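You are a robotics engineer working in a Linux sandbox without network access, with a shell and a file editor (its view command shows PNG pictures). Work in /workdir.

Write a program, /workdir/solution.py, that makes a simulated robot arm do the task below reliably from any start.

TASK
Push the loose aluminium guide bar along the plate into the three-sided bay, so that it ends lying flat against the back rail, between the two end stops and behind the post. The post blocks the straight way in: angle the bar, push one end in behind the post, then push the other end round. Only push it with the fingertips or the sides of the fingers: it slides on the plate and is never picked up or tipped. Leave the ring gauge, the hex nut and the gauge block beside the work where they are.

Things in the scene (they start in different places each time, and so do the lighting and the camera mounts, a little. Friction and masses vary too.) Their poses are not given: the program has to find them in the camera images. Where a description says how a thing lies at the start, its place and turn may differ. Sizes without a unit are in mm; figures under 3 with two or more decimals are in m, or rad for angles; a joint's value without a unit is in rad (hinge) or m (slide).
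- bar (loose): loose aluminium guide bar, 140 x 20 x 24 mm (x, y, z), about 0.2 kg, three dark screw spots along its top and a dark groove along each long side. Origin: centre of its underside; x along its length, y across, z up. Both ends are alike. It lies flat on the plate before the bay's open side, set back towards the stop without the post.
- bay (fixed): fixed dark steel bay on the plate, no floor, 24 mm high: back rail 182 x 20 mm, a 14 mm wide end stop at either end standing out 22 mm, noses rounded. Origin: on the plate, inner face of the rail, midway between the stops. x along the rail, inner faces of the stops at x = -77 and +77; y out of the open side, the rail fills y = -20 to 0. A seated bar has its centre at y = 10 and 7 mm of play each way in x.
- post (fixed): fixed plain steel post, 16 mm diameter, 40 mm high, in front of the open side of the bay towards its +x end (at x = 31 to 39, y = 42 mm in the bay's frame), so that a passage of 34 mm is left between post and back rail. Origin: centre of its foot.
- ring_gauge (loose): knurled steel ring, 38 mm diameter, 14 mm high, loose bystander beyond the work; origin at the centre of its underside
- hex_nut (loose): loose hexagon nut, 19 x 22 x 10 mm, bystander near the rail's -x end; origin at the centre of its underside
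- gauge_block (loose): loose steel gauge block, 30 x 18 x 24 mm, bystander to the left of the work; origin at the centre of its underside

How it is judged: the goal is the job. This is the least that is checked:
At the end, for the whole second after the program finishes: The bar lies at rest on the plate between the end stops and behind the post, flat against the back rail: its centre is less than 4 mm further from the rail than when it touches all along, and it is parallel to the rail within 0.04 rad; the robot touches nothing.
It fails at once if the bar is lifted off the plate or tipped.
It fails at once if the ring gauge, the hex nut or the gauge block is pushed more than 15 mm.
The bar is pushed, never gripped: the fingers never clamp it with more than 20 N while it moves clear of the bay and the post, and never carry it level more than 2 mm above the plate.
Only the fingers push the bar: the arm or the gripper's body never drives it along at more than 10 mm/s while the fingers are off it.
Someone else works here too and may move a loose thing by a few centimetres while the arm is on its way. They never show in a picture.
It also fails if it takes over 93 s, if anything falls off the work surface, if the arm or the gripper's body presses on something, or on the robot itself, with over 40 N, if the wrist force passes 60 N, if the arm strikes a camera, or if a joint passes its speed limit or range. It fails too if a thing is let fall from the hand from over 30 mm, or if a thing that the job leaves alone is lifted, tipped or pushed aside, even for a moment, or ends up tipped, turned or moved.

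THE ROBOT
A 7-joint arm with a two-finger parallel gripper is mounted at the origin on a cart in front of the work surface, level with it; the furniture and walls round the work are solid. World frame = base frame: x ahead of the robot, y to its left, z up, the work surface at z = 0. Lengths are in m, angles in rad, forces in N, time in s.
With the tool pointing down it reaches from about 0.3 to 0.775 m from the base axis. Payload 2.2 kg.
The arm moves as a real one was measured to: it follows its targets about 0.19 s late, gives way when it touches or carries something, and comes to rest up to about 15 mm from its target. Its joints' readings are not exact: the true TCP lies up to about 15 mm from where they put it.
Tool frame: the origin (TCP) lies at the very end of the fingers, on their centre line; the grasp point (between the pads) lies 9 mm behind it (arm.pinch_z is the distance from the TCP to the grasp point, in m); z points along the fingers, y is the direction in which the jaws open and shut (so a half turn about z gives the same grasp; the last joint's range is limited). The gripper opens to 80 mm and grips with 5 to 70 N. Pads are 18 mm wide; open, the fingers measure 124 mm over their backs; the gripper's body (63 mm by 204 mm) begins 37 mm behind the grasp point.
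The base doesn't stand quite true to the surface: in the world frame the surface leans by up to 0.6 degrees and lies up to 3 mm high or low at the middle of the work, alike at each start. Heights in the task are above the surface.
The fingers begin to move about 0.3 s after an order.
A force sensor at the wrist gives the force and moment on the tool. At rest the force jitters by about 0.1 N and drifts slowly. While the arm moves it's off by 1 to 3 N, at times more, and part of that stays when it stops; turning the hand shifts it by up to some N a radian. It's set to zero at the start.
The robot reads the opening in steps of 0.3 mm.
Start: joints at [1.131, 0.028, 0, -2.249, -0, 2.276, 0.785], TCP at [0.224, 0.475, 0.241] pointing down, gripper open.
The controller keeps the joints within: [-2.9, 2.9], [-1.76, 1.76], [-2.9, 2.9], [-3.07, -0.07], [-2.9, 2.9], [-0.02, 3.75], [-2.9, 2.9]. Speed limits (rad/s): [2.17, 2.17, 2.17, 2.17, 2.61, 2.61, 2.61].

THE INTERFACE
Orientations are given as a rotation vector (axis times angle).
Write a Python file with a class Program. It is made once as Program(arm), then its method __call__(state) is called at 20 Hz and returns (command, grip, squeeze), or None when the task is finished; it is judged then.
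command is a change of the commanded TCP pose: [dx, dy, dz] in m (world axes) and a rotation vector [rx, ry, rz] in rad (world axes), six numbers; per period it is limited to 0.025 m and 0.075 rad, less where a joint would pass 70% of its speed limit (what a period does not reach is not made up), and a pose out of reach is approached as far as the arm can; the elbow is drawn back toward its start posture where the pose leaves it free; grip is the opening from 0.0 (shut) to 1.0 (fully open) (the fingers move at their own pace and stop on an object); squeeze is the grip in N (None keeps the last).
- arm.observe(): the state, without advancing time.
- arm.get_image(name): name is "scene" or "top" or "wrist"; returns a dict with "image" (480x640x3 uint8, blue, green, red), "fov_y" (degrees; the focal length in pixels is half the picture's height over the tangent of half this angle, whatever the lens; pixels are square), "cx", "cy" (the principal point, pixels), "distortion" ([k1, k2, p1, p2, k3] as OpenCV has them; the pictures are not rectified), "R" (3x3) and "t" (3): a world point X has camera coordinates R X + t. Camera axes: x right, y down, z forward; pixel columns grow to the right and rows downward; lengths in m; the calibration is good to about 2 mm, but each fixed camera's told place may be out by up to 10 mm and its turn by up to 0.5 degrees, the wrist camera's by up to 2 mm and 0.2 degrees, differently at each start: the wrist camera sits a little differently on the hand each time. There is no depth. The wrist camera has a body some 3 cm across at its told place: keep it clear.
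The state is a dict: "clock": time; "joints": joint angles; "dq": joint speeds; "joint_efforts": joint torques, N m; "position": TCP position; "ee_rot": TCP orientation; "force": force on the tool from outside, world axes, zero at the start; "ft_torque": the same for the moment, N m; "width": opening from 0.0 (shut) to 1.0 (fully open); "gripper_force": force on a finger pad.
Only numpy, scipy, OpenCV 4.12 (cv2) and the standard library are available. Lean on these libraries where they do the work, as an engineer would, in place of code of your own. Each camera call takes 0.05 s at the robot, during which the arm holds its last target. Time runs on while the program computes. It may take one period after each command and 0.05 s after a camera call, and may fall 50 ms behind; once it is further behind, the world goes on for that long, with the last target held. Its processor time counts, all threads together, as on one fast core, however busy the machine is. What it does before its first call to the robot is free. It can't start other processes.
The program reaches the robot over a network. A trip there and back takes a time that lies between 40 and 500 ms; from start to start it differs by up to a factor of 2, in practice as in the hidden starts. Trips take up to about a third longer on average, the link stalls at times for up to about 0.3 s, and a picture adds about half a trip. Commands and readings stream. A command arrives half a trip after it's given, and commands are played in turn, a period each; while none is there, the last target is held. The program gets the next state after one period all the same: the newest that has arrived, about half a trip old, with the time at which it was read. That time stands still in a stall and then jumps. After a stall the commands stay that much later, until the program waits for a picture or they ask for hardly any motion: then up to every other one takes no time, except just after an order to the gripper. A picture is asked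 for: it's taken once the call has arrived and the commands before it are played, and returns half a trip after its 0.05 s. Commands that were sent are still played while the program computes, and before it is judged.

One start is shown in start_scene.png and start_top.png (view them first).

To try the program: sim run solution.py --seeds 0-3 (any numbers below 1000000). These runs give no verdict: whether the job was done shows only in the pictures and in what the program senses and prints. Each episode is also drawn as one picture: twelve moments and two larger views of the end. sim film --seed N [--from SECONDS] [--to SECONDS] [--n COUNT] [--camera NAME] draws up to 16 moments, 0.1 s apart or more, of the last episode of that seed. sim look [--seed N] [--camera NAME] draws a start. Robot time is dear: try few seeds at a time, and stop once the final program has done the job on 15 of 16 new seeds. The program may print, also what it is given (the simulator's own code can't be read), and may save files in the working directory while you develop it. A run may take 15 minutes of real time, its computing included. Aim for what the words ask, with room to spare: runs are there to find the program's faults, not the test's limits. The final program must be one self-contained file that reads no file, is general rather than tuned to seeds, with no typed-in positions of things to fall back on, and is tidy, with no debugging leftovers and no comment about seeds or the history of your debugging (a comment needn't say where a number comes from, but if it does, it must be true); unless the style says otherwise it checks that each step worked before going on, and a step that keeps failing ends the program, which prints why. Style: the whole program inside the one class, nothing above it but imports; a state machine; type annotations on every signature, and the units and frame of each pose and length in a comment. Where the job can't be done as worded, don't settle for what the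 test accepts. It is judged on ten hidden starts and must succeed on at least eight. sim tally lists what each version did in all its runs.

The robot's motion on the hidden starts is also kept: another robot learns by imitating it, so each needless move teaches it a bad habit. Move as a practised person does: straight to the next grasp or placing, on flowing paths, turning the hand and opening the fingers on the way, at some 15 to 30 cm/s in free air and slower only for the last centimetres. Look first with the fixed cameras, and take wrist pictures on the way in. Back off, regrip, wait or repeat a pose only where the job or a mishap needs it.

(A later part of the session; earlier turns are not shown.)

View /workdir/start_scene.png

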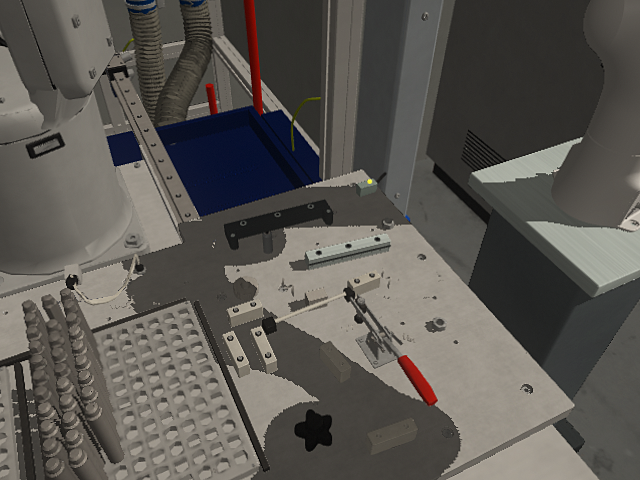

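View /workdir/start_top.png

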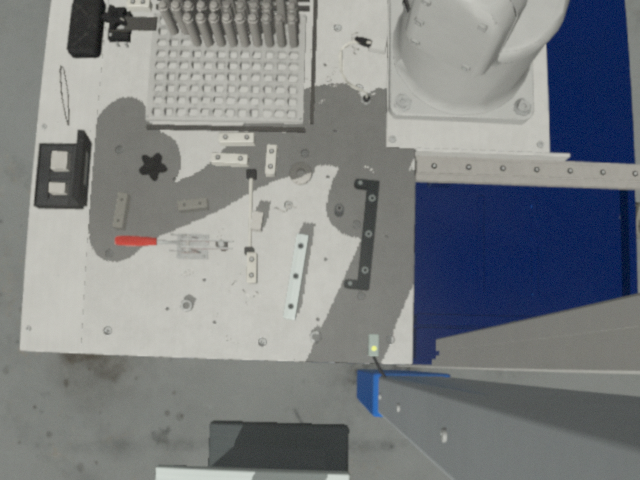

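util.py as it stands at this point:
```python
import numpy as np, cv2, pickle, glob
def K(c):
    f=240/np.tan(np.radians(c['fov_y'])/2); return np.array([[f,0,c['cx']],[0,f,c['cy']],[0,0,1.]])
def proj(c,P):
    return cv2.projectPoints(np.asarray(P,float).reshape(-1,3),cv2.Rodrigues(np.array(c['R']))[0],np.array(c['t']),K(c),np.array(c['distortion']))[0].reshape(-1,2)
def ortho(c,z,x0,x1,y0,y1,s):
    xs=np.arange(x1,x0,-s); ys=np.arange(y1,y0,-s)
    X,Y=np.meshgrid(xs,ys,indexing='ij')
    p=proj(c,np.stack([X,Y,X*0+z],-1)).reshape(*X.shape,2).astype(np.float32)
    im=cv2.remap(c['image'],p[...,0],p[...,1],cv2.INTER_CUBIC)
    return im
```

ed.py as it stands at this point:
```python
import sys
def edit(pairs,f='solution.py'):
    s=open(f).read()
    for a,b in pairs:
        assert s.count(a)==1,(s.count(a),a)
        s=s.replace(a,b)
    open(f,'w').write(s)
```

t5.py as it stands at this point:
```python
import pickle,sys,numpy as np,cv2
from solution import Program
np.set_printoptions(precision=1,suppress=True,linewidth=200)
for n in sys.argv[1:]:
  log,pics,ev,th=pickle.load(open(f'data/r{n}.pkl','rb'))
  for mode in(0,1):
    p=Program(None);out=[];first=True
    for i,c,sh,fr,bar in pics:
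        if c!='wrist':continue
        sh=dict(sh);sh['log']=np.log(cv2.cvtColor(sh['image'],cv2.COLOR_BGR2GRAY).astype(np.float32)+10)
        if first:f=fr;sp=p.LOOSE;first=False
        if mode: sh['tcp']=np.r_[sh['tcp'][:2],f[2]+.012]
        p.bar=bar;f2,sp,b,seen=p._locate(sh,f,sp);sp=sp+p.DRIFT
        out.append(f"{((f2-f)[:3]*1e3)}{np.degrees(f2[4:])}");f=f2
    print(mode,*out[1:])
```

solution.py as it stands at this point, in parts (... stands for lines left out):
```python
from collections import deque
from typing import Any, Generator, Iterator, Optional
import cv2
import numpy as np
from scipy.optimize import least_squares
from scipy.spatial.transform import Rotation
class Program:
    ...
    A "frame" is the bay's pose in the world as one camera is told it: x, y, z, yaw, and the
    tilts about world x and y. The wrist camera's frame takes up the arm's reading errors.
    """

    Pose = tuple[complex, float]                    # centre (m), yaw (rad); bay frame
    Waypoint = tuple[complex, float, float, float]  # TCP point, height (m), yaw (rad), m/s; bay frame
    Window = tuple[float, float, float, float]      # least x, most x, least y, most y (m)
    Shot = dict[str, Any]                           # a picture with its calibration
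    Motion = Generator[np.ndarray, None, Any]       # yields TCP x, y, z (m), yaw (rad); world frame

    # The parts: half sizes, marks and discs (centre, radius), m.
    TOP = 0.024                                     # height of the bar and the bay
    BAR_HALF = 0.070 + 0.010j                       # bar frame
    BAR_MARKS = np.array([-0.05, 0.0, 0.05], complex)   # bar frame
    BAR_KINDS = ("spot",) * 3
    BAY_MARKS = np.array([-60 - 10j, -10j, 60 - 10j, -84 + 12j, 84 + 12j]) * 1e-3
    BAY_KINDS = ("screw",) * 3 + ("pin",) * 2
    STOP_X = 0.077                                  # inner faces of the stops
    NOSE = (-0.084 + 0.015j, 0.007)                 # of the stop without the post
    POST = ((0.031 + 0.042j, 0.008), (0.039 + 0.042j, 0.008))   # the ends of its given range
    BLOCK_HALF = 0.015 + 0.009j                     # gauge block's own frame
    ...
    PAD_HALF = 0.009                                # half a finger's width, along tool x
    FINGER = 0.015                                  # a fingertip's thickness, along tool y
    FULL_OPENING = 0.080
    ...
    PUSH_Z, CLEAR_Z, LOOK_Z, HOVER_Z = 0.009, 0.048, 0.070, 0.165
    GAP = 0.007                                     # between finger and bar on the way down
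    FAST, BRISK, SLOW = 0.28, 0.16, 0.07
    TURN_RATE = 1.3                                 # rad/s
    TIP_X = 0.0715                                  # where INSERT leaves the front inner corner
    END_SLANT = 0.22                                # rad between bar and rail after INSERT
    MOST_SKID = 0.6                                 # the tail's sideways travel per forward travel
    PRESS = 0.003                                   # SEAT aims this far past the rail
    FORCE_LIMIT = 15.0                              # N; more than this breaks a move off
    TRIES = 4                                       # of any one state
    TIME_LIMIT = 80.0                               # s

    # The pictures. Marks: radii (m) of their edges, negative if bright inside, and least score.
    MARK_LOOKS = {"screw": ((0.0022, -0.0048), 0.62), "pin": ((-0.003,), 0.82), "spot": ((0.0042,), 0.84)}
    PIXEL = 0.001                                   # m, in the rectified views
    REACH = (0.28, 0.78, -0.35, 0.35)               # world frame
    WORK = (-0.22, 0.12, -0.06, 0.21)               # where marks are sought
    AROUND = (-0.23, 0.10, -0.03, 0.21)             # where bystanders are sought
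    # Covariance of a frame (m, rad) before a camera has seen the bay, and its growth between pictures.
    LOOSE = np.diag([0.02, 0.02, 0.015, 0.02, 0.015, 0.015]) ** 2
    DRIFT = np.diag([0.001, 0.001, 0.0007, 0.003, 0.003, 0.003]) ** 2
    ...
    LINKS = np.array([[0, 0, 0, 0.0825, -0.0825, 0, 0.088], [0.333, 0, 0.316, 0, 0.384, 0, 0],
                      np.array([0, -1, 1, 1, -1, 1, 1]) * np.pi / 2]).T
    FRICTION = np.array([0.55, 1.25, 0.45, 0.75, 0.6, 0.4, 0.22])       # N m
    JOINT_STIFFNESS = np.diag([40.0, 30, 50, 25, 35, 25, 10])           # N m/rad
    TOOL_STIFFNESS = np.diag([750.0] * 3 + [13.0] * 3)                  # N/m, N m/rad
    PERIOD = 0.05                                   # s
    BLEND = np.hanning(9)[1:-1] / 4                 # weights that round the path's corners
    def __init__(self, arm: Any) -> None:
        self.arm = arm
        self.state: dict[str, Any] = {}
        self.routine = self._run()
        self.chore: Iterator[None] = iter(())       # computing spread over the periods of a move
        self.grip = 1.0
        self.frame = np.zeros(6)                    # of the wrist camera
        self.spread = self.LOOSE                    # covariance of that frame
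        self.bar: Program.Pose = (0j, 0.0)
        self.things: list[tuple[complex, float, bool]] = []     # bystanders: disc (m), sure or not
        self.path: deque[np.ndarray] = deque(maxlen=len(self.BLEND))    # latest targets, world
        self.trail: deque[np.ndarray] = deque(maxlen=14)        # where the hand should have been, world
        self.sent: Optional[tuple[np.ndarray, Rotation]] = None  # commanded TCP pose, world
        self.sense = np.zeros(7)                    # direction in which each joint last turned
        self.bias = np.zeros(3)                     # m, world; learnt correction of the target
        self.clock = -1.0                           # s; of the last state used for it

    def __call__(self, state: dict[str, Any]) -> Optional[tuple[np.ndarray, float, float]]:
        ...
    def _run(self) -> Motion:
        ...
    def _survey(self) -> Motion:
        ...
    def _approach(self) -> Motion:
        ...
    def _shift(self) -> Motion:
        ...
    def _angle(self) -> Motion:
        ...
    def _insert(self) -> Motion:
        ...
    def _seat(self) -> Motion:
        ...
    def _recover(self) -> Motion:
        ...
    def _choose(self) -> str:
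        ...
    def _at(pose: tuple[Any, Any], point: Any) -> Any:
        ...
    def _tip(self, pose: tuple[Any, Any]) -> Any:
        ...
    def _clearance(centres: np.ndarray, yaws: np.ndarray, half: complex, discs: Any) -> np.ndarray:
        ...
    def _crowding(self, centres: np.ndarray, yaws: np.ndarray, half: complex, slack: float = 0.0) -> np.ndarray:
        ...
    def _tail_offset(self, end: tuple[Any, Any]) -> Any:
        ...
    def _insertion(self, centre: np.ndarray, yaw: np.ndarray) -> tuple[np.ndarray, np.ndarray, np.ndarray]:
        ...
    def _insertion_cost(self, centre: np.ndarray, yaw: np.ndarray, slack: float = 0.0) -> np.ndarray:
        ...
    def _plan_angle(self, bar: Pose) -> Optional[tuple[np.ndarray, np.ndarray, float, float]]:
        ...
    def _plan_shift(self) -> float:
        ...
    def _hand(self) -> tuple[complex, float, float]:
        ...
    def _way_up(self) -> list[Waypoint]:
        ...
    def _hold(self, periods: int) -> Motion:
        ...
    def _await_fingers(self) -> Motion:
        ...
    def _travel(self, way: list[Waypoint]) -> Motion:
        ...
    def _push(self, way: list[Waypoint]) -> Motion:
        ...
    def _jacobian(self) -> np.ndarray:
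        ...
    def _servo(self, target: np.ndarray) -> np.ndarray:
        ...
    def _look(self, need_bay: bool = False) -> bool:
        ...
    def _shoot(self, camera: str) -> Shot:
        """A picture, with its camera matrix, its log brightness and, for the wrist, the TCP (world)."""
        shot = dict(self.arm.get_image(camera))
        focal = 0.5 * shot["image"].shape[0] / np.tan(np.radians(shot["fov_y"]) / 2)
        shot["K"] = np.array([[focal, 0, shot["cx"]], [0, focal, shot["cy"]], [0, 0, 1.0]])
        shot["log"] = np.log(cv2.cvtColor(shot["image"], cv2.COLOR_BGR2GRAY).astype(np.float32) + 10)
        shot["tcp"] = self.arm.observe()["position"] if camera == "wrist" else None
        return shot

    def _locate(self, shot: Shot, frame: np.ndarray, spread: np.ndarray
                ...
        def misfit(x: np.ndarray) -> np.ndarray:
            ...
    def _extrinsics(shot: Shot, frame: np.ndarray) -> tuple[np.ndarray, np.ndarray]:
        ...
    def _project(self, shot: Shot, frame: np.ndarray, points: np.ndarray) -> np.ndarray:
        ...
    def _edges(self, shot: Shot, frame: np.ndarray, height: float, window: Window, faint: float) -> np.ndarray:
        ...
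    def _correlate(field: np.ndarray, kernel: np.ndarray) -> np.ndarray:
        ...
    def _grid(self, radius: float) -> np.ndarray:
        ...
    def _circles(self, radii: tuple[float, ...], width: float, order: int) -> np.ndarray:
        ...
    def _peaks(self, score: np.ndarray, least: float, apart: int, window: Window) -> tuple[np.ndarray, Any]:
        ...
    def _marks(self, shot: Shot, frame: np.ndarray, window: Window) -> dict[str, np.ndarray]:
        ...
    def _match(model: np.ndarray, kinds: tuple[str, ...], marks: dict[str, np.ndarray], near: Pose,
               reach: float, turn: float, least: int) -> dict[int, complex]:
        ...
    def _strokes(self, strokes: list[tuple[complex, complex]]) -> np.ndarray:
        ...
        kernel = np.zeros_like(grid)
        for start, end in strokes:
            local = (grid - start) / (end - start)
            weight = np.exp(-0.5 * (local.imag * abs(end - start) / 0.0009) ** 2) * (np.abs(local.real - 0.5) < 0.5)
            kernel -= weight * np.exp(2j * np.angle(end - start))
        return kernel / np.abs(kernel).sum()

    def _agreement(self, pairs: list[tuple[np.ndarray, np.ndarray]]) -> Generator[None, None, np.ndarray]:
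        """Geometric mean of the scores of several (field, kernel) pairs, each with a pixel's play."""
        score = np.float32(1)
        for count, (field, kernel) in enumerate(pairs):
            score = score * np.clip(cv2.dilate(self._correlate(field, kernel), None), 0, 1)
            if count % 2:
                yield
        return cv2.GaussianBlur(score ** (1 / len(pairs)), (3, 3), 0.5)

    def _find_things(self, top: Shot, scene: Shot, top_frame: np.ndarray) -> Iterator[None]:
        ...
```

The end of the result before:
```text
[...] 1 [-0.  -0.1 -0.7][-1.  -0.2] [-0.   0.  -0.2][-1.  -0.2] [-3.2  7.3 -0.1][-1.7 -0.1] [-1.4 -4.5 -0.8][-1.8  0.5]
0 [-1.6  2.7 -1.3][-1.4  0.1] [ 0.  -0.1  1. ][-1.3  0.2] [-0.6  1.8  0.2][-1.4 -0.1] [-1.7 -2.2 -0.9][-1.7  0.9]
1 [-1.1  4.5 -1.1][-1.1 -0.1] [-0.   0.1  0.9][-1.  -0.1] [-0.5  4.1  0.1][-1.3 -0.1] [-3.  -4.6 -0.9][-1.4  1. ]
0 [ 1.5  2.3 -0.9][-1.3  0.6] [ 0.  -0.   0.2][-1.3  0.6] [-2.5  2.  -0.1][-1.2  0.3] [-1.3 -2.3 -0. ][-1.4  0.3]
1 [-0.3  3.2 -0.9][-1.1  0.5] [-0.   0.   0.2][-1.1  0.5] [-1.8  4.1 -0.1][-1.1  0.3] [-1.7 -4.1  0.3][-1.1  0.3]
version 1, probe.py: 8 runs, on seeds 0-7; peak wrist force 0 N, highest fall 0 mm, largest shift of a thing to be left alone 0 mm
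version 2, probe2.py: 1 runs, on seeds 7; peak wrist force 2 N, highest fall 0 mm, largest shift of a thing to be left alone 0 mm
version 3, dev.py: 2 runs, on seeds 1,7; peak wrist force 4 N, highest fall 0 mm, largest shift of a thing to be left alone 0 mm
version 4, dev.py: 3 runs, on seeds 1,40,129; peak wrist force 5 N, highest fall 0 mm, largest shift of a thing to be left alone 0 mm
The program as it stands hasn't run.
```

```bash
cd /workdir; cat > cmp.py <<'E'
import sys,pickle,numpy as np,cv2,re
T=[]
for s,n in re.findall(r'seed (\d+): .*? log (\d+)',open('out.txt').read(),re.S):
    log,pics,ev,th=pickle.load(open(f'data/r{n}.pkl','rb'));w=[p[2]['image'] for p in pics if p[1]=='scene']
    a,b=[x[150:400,150:480] for x in(w[0],w[-1])];im=np.hstack([a,b]).copy();cv2.putText(im,s,(3,20),0,.7,(0,255,255),2);T.append(im)
while len(T)%3:T.append(T[0]*0)
cv2.imwrite('c.png',np.vstack([np.hstack(T[j:j+3]) for j in range(0,len(T),3)]))
E
sim run dev.py --seeds 31,200-207 > out.txt; grep -v drawn out.txt | cut -c1-130| sed 's/(forces.*limit)//'; python3 cmp.py
```

View /workdir/c.png

```text
seed 31: ran (19.77 s, 0.06 s of it while the program computed)
  peaks : {'wrist_N': 4.72, 'joint_speed': 0.5}
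  printed:
    0.0 approach
        exp (-93.1,118.0,3.1) saw (-92.9,118.3,3.1) dframe [-3.6 -8.3  2.7] [ 0.6 -0.9 -0.3]
    2.6 shift
    5.8 approach
        exp (-132.9,116.2,3.1) saw (-126.6,115.3,3.2) dframe [-0.6  1.  -0.3] [ 0.  -0.1  0.1]
    7.2 angle
        exp (-126.6,115.3,3.2) saw (-126.1,117.4,3.5) dframe [-0.   0.  -0.2] [ 0. -0. -0.]
    9.8 insert
        exp (-143.4,78.2,-28.5) saw (-139.8,77.6,-26.9) dframe [ 0.   0.2 -0.6] [-0.  -0.1  0. ]
        exp (5.4,25.0,-12.6) saw (3.5,27.0,-13.8) dframe [-2.3 -1.9  0.2] [ 0.3 -0.4  0.1]
    14.8 seat
        exp (-1.9,10.0,0.0) saw (5.9,10.3,-0.3) dframe [-0.5 -2.1 -1.4] [-0.1 -0.2  1.1]
    Bar seated: 0.3 mm from the rail, -0.005 rad from parallel.
    log 18483499
seed 200: ran (14.33 s, 0.06 s of it while the program computed)
  peaks : {'wrist_N': 3.85, 'joint_speed': 0.49}
  printed:
    0.0 approach
        exp (-85.4,97.6,-4.8) saw (-85.0,98.4,-5.1) dframe [11.3 -1.1  2.5] [ 0.9 -0.7 -0.3]
    2.8 angle
        exp (-85.0,98.4,-5.1) saw (-85.5,98.5,-4.6) dframe [ 0.2  2.4 -2.1] [-0.2 -0.2  0.8]
    5.4 insert
        exp (-97.6,62.8,-33.0) saw (-93.2,64.4,-31.8) dframe [ 0.1 -0.1  1.5] [-0.   0.1  0. ]
        exp (5.4,25.0,-12.6) saw (2.9,26.5,-13.1) dframe [-1.4  1.9  0.1] [ 0.4 -0.4 -0.3]
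    9.4 seat
        exp (-2.1,10.0,0.0) saw (6.3,10.2,-0.0) dframe [-1.1 -2.2 -0.7] [-0.2 -0.3  0.6]
    Bar seated: 0.2 mm from the rail, -0.001 rad from parallel.
    log 18479016
seed 201: ran (4.69 s)
  peaks : {'wrist_N': 1.67, 'joint_speed': 0.37}
  printed:
    0.0 approach
        exp (-78.3,115.6,0.2) saw (-78.1,116.2,0.2) dframe [  5.8 -12.3   8.4] [ 0.5 -0.8 -0.5]
    Stopped, the job is not done: a bystander lies in the bay's mouth and no push gets the bar past it untouched.
    log 18455918
seed 202: ran (14.17 s)
  peaks : {'wrist_N': 3.12, 'joint_speed': 0.47}
  printed:
    0.0 approach
        exp (-66.8,101.1,-6.3) saw (-66.5,101.6,-6.4) dframe [-1.6 -6.8  0.3] [ 0.5 -0.8 -0.2]
    2.8 angle
        exp (-66.5,101.6,-6.4) saw (-66.9,100.8,-6.2) dframe [ 0.5  2.5 -0.9] [-0.  -0.5  0.3]
    5.5 insert
        exp (-80.7,52.1,-25.5) saw (-77.3,54.7,-24.5) dframe [ 0.  -0.2  1. ] [-0.   0.1  0. ]
        exp (5.4,25.0,-12.6) saw (3.4,23.9,-12.6) dframe [-2.5  4.2 -0.6] [ 0.6  0.5 -0.7]
    9.3 seat
        exp (-1.5,10.0,0.0) saw (5.7,10.2,-0.0) dframe [-1.3 -3.7 -0.7] [-0.4 -0.4  0.7]
    Bar seated: 0.2 mm from the rail, -0.000 rad from parallel.
    log 18477914
seed 203: ran (15.21 s)
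  peaks : {'wrist_N': 4.08, 'joint_speed': 0.45}
  printed:
    0.0 approach
        exp (-82.4,112.0,-10.8) saw (-81.6,112.5,-11.0) dframe [  7.8 -23.6   4.1] [ 0.6 -1.1 -0.6]
    2.7 angle
        exp (-81.6,112.5,-11.0) saw (-83.0,114.4,-10.5) dframe [0.4 0.2 0.4] [-0.1 -0.   0.2]
    6.2 insert
        exp (-98.5,49.9,-16.5) saw (-96.3,50.7,-16.6) dframe [-0.1 -0.1  0.2] [ 0.  0. -0.]
        exp (5.4,25.0,-12.6) saw (3.9,24.6,-12.8) dframe [-3.4  3.6 -0. ] [ 0.4 -0.4 -0.3]
    10.2 seat
        exp (-1.0,10.0,0.0) saw (6.3,10.2,-0.2) dframe [-1.3 -2.7 -0.2] [-0.5 -0.1  0.8]
    Bar seated: 0.2 mm from the rail, -0.003 rad from parallel.
    log 18500790
seed 204: ran (15.45 s)
  peaks : {'wrist_N': 3.8, 'joint_speed': 0.49}
  printed:
    0.0 approach
        exp (-89.3,117.6,-2.5) saw (-88.7,118.1,-2.4) dframe [-2.9 -1.   9. ] [ 0.9 -0.9 -0.3]
    2.9 angle
        exp (-88.7,118.1,-2.4) saw (-89.2,117.8,-2.4) dframe [ 0.6  1.  -1.3] [-0.  -0.3  0.2]
    5.9 insert
        exp (-106.1,73.1,-39.0) saw (-99.9,74.7,-37.3) dframe [ 0.   0.1 -0.4] [-0.  -0.1  0. ]
        exp (5.4,25.0,-12.6) saw (3.6,26.4,-13.9) dframe [-2.4  1.7  0.1] [ 0.4  0.  -0.1]
    10.2 seat
        exp (-1.9,10.0,0.0) saw (6.3,10.2,-0.1) dframe [-0.8 -2.6 -1.1] [-0.4 -0.3  0.7]
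    Bar seated: 0.2 mm from the rail, -0.002 rad from parallel.
    log 18518431
seed 205: ran (25.07 s)
  peaks : {'wrist_N': 10.41, 'joint_speed': 0.49}
  printed:
    0.0 approach
        exp (-95.9,105.1,13.2) saw (-96.4,105.0,13.8) dframe [ 4.2 -6.5  5. ] [ 0.3 -0.6 -0.5]
    2.6 angle
        exp (-96.4,105.0,13.8) saw (-97.0,107.4,14.1) dframe [ 0.1  0.4 -0.8] [ 0.  -0.2  0. ]
    5.9 insert
        exp (-98.2,51.0,-16.5) saw (-89.7,58.1,-15.7) dframe [ 0.1  0.1 -0.1] [-0. -0.  0.]
        exp (6.7,30.5,-15.4) saw (3.4,31.1,-15.4) dframe [1.3 1.9 0.3] [0.4 0.  0.3]
    10.0 seat
        exp (-2.8,10.0,0.0) saw (7.5,28.5,-9.1) dframe [-1.2 -2.8 -0.5] [-0.4 -0.1  0.9]
    13.3 seat
        exp (4.0,10.0,0.0) saw (7.1,26.3,-8.3) dframe [0.3 0.2 1. ] [ 0.  -0.2 -0.3]
    16.4 seat
        exp (3.9,10.0,0.0) saw (6.3,28.5,-9.4) dframe [-0.3  0.1  0. ] [ 0.  -0.2 -0.2]
    19.5 seat
        exp (2.7,10.0,0.0) saw (6.4,29.2,-10.6) dframe [-0.5 -0.2 -0.2] [ 0.4 -0.1 -0.4]
    Stopped, the job is not done: the step 'seat' keeps failing.
    log 18545615
seed 206: ran (14.38 s)
  peaks : {'wrist_N': 3.93, 'joint_speed': 0.49}
  printed:
    0.0 approach
        exp (-65.6,110.1,9.9) saw (-65.8,110.6,10.0) dframe [ 9.9 -5.6 12.1] [ 0.5 -0.8 -0.3]
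    2.7 angle
        exp (-65.8,110.6,10.0) saw (-67.0,113.3,10.1) dframe [-0.2  0.3 -1.3] [ 0.1 -0.2 -0.1]
    5.5 insert
        exp (-78.0,58.7,-33.0) saw (-73.2,57.9,-31.8) dframe [-0.1 -0.2  0.5] [ 0.   0.1 -0. ]
        exp (5.4,25.0,-12.6) saw (4.6,25.0,-12.8) dframe [-1.9  3.3  0.1] [ 0.4 -0.5 -0.1]
    9.4 seat
        exp (-0.4,10.0,0.0) saw (5.8,10.1,-0.0) dframe [-1.7 -2.   0.3] [-0.2 -0.3  0.3]
    Bar seated: 0.1 mm from the rail, -0.000 rad from parallel.
    log 18526441
seed 207: ran (14.44 s, 0.07 s of it while the program computed)
  peaks : {'wrist_N': 3.6, 'joint_speed': 0.5}
  printed:
    0.0 approach
        exp (-88.6,111.0,-0.4) saw (-88.5,111.4,-0.4) dframe [11.6 -2.5  3.3] [ 0.2 -0.7 -0.3]
    2.7 angle
        exp (-88.5,111.4,-0.4) saw (-89.0,110.1,-0.2) dframe [ 0.7  3.5 -0.6] [-0.1 -0.5  0.5]
    5.3 insert
        exp (-102.4,67.2,-34.5) saw (-94.5,67.4,-33.1) dframe [-0.   0.  -0.1] [ 0. -0. -0.]
        exp (5.4,25.0,-12.6) saw (2.4,27.3,-14.1) dframe [ 0.4 -1.7  0.1] [ 0.4  0.2 -0.3]
    9.5 seat
        exp (-3.2,10.0,0.0) saw (5.7,10.3,-0.3) dframe [-0.9 -2.3 -1.7] [-0.2 -0.3  0.9]
    Bar seated: 0.3 mm from the rail, -0.004 rad from parallel.
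    log 18540975
9 run
```

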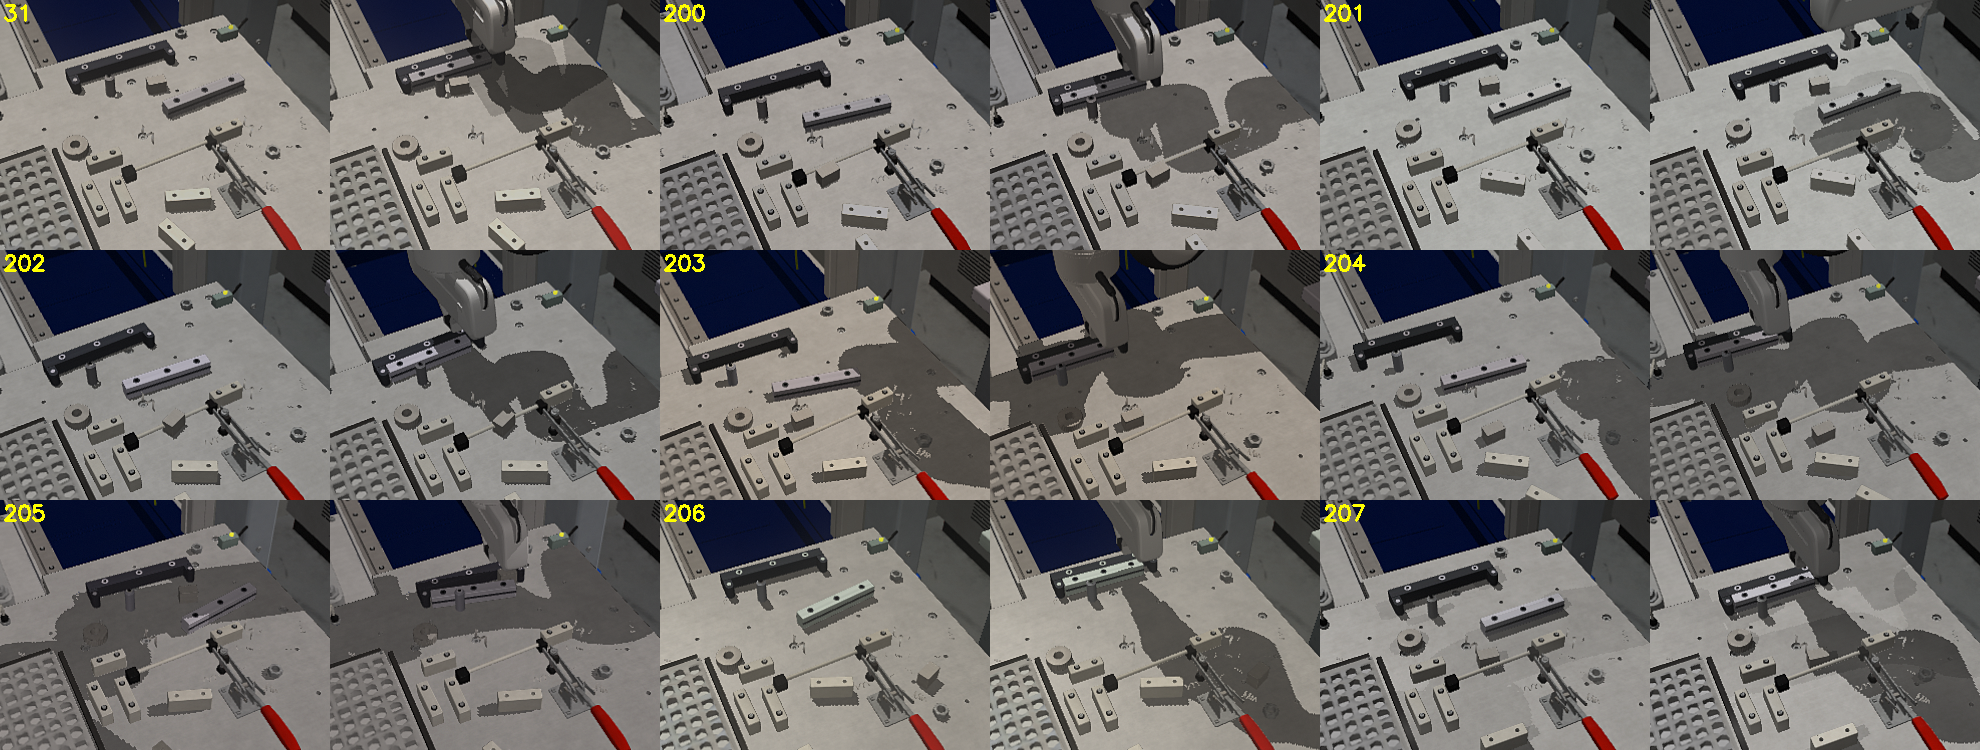

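```bash
cd /workdir; sim tally | tail -3; python3 - <<'E'
import pickle,numpy as np,cv2
from solution import Program
from util import proj
T=[]
for n in(18483499,18455918,18545615):
    log,pics,ev,th=pickle.load(open(f'data/r{n}.pkl','rb'));print([(np.round(c*1e3),s) for c,r,s in th if abs(c-(-.05+.05j))<.09])
    row=[]
    for i,c,sh,fr,bar in pics[:3]+[p for p in pics if p[1]=='wrist'][-1:]:
        p=Program(None);sh=dict(sh);sh['log']=np.log(cv2.cvtColor(sh['image'],cv2.COLOR_BGR2GRAY).astype(np.float32)+10)
        p.bar=pics[2][4];f=p._locate(sh,pics[2][3],p.LOOSE)[0];R,t=p._extrinsics(sh,f)
        X,Y=np.meshgrid(np.arange(-.18,.1,.0006),np.arange(.16,-.04,-.0006));q=proj(dict(sh,R=R,t=t),np.dstack([X,Y,X*0+.024])).reshape(*X.shape,2).astype(np.float32)
        row.append(cv2.remap(sh['image'],q[...,0],q[...,1],cv2.INTER_CUBIC))
    T.append(np.hstack(row))
cv2.imwrite('a.png',np.vstack(T))
E
```

View /workdir/a.png

```text
version 3, dev.py: 2 runs, on seeds 1,7; peak wrist force 4 N, highest fall 0 mm, largest shift of a thing to be left alone 0 mm
version 4, dev.py: 12 runs, on seeds 1,31,40,129,200-207; peak wrist force 10 N, highest fall 3 mm, largest shift of a thing to be left alone 52 mm
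The program as it stands hasn't run.
[(np.complex128(-27+62j), np.True_), (np.complex128(-42+66j), np.True_)]
[(np.complex128(-108+9j), np.False_), (np.complex128(-101+22j), np.False_), (np.complex128(-27+56j), np.True_), (np.complex128(-42+60j), np.True_)]
[(np.complex128(-53+58j), np.False_), (np.complex128(-67+62j), np.False_)]
```

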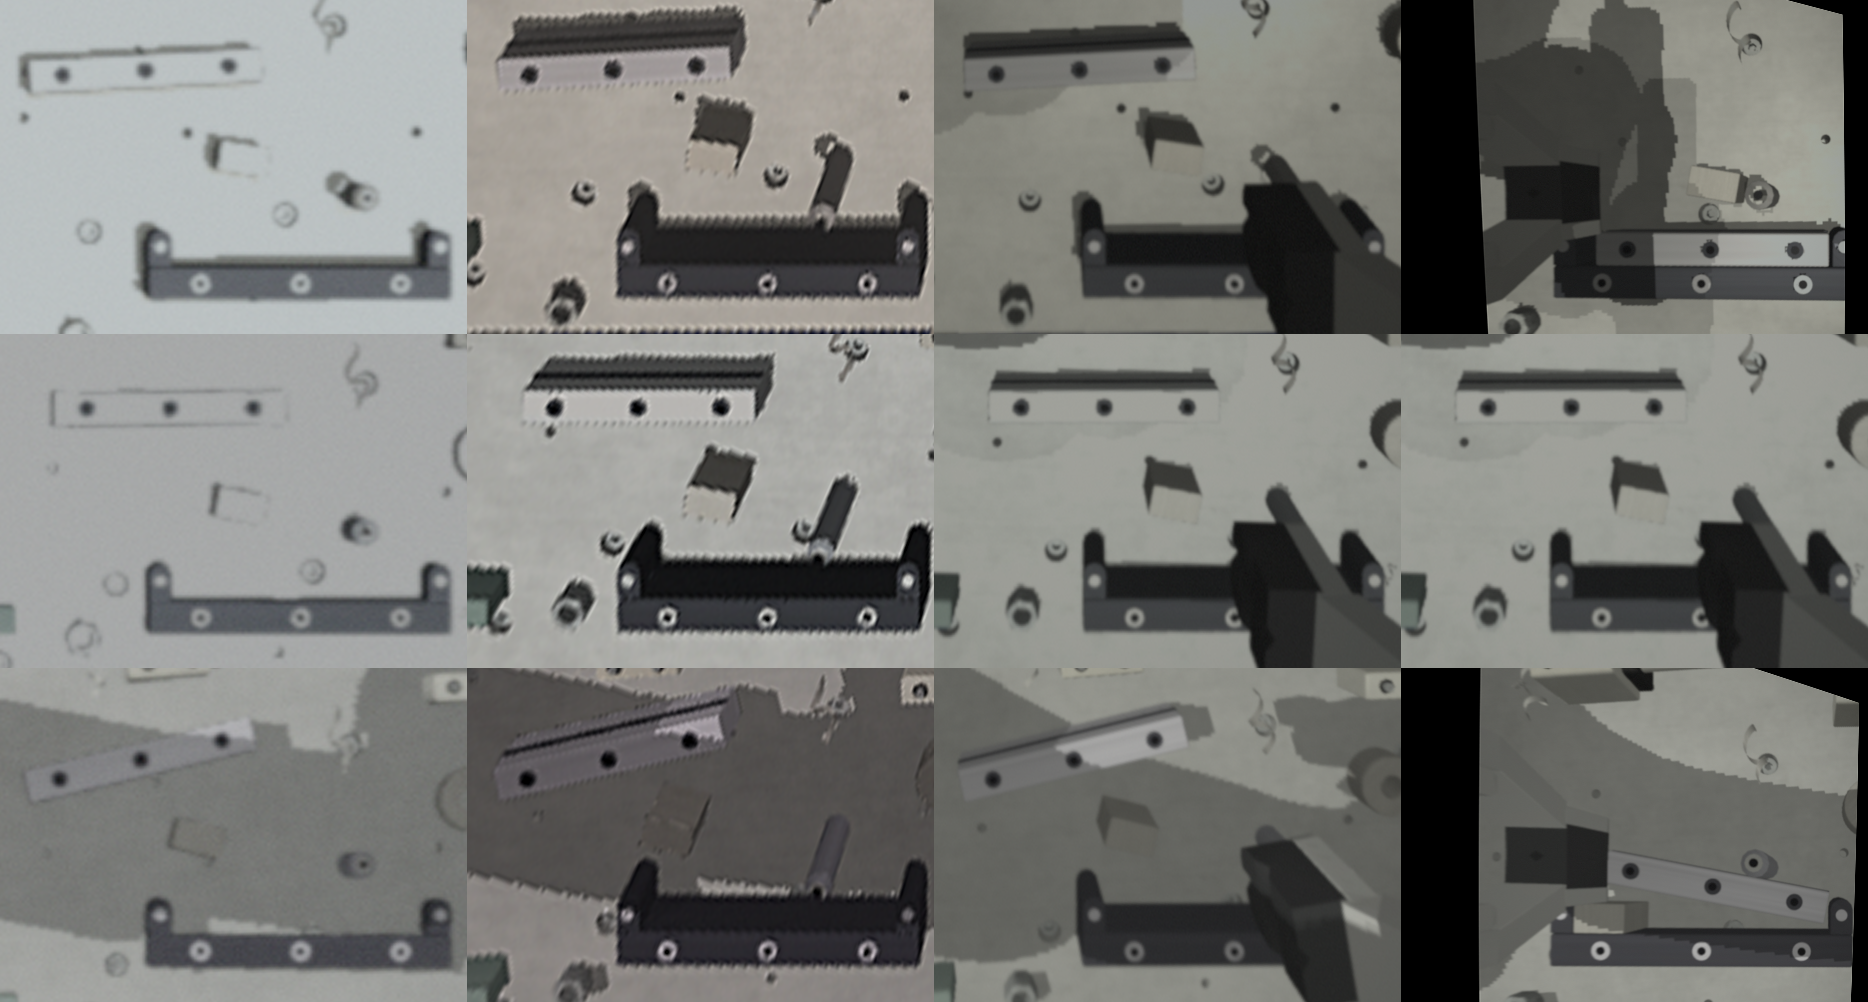

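```bash
cd /workdir; python3 - <<'E'
from ed import edit
s=open('solution.py').read();i=s.index('    def _agreement(')
open('solution.py','w').write(s[:i]+'''    def _outline(self, kind: str, turn: complex, lean: Optional[complex]) -> list[tuple[float, np.ndarray]]:
        """The edges a bystander shows, as (height m, kernel), if turned by a unit complex number.

        Lean is the way to the camera over the camera's height, or None for a view from above.
        """
        if kind != "block":
            height, radii = self.ROUND[kind]
            return [(height, self._circles(radii, 0.0009, 2))]
        half = self.BLOCK_HALF
        corners = turn * np.array([half, -half.conjugate(), -half, half.conjugate()])
        sides = list(zip(corners, np.roll(corners, -1)))
        if lean is None:
            return [(self.TOP, self._strokes(sides))]
        facing = [(a, b) for a, b in sides if ((b - a) / lean).imag > 0]
        ends = [corner for side in facing for corner in side]
        rise = lean * self.TOP / 2
        uprights = self._strokes([(corner - rise, corner + rise) for corner in ends if ends.count(corner) == 1])
        rim = self._strokes(facing)
        return [(self.TOP, rim), (self.TOP / 2, uprights), (0.0, rim)]

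    def _search(self, kind: str, turns: np.ndarray, views: list[tuple[Shot, np.ndarray]], window: Window,
                least: float) -> Generator[None, None, list[Thing]]:
        """The places in a window where all views (picture, frame) show a bystander's outline."""
        middle = complex(window[0] + window[1], window[2] + window[3]) / 2
        fields, scores = {}, []
        for turn in turns:
            parts = []
            for index, (shot, frame) in enumerate(views):
                rot, shift = self._extrinsics(shot, frame)
                eye = -rot.T @ shift
                lean = None if shot["name"] == "top" else (complex(eye[0], eye[1]) - middle) / eye[2]
                for height, kernel in self._outline(kind, turn, lean):
                    if (index, height) not in fields:
                        fields[index, height] = self._edges(shot, frame, height, window, self.FAINT[shot["name"]]) ** 2
                    parts.append(np.clip(cv2.dilate(self._correlate(fields[index, height], kernel), None), 0, 1))
                    if len(parts) % 2 == 0:
                        yield
            scores.append(cv2.GaussianBlur(np.prod(parts, axis=0) ** (1 / len(parts)), (3, 3), 0.5))
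        score = np.max(scores, axis=0)
        places, peaks = self._peaks(score, least, 21, window)
        return [(kind, place, turn, value)
                for place, turn, value in zip(places, turns[np.argmax(scores, axis=0)[peaks]], score[peaks])
                if self._is_free(place)]

    def _is_free(self, place: complex) -> bool:
        """Whether a place (m) is clear of the bar, the post and the bay, whose outlines mislead."""
        parts = [(*self.bar, self.BAR_HALF, 0.014), (self.POST[0][0] + 0.004, 0.0, 0.004, 0.028),
                 (-0.010j, 0.0, 0.091 + 0.010j, 0.020), (0.011j - 0.084, 0.0, 0.007 + 0.011j, 0.018)]
        return all(self._clearance(np.array([centre]), np.array([yaw]), half, [(place, 0.0)]) > room
                   for centre, yaw, half, room in parts)

    def _find_things(self, top: Shot, scene: Shot, top_frame: np.ndarray) -> Iterator[None]:
        """Lists the nuts, rings and blocks on whose outline both fixed cameras agree."""
        yield
        views = [(top, top_frame), (scene, self._locate(scene, top_frame, self.LOOSE)[0])]
        yield
        for kind, least in self.LEAST.items():
            self.sightings += yield from self._search(kind, self.TURNS[:None if kind == "block" else 1], views,
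                                                      self.AROUND, least)
''')
edit([
('''    Shot = dict''','''    Thing = tuple[str, complex, complex, float]     # kind, centre (m, bay frame), unit direction, score
    Shot = dict'''),
('''own frame
''','''own frame
    ROUND = {"nut": (0.010, (0.0102, 0.005)), "ring": (0.014, (0.019,))}    # height, radii of the edges
'''),
('''    PIXEL = 0.001 ''','''    FAINT = {"top": 0.008, "scene": 0.014, "wrist": 0.008}      # weakest edge, log brightness per pixel
    LEAST = {"nut": 0.36, "ring": 0.38, "block": 0.30}          # score of a bystander worth a second look
    TURNS = np.exp(1j * np.linspace(0, np.pi, 12, endpoint=False))      # tried for a block
    PIXEL = 0.001 '''),
('''        self.things: list''','''        self.sightings: list[Program.Thing] = []    # of bystanders, by the fixed cameras
        self.things: list'''),
("dict(self.arm.get_image(camera))","dict(self.arm.get_image(camera), name=camera)"),
])
E
cat > t6.py <<'E'
import pickle,sys,glob,numpy as np,cv2
from solution import Program
from util import proj
def run(g):
    try:
        while 1: next(g)
    except StopIteration as e: return e.value
def prep(c,sh): 
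    sh=dict(sh,name=c);sh['log']=np.log(cv2.cvtColor(sh['image'],cv2.COLOR_BGR2GRAY).astype(np.float32)+10);return sh
if __name__=='__main__':
  T=[]
  for f in sorted(glob.glob('data/r1*.pkl'))[1:]:
    log,pics,ev,th=pickle.load(open(f,'rb'));top,scene,w=[prep(p[1],p[2]) for p in pics[:3]]
    p=Program(None);p.bar=pics[2][4];run(p._find_things(top,scene,pics[2][3]));fr=p._locate(w,pics[2][3],p.LOOSE)[0];R,t=p._extrinsics(w,fr)
    X,Y=np.meshgrid(np.arange(-.23,.1,.0007),np.arange(.21,-.03,-.0007));q=proj(dict(w,R=R,t=t),np.dstack([X,Y,X*0+.02])).reshape(*X.shape,2).astype(np.float32);im=cv2.remap(w['image'],q[...,0],q[...,1],1)
    for k,c,tu,sc in p.sightings:
        r=.03;found=run(p._search(k,np.array([tu]),[(w,fr)],(c.real-r,c.real+r,c.imag-r,c.imag+r),.01))
        ws=max([v for _,pl,_,v in found if abs(pl-c)<.005],default=0)
        col={'nut':(0,0,255),'ring':(0,200,0),'block':(255,255,0)}[k];u=(int((c.real+.23)/.0007),int((.21-c.imag)/.0007));cv2.circle(im,u,3,col,-1);cv2.putText(im,f'{sc*100:.0f}/{ws*100:.0f}',(u[0]-20,u[1]+{'nut':-8,'ring':32,'block':18}[k]),0,.45,col,1,cv2.LINE_AA)
    T.append(im)
  while len(T)%4:T.append(T[0]*0)
  cv2.imwrite('a.png',np.vstack([np.hstack(T[j:j+4]) for j in range(0,len(T),4)]))
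E
python3 t6.py
```

View /workdir/a.png

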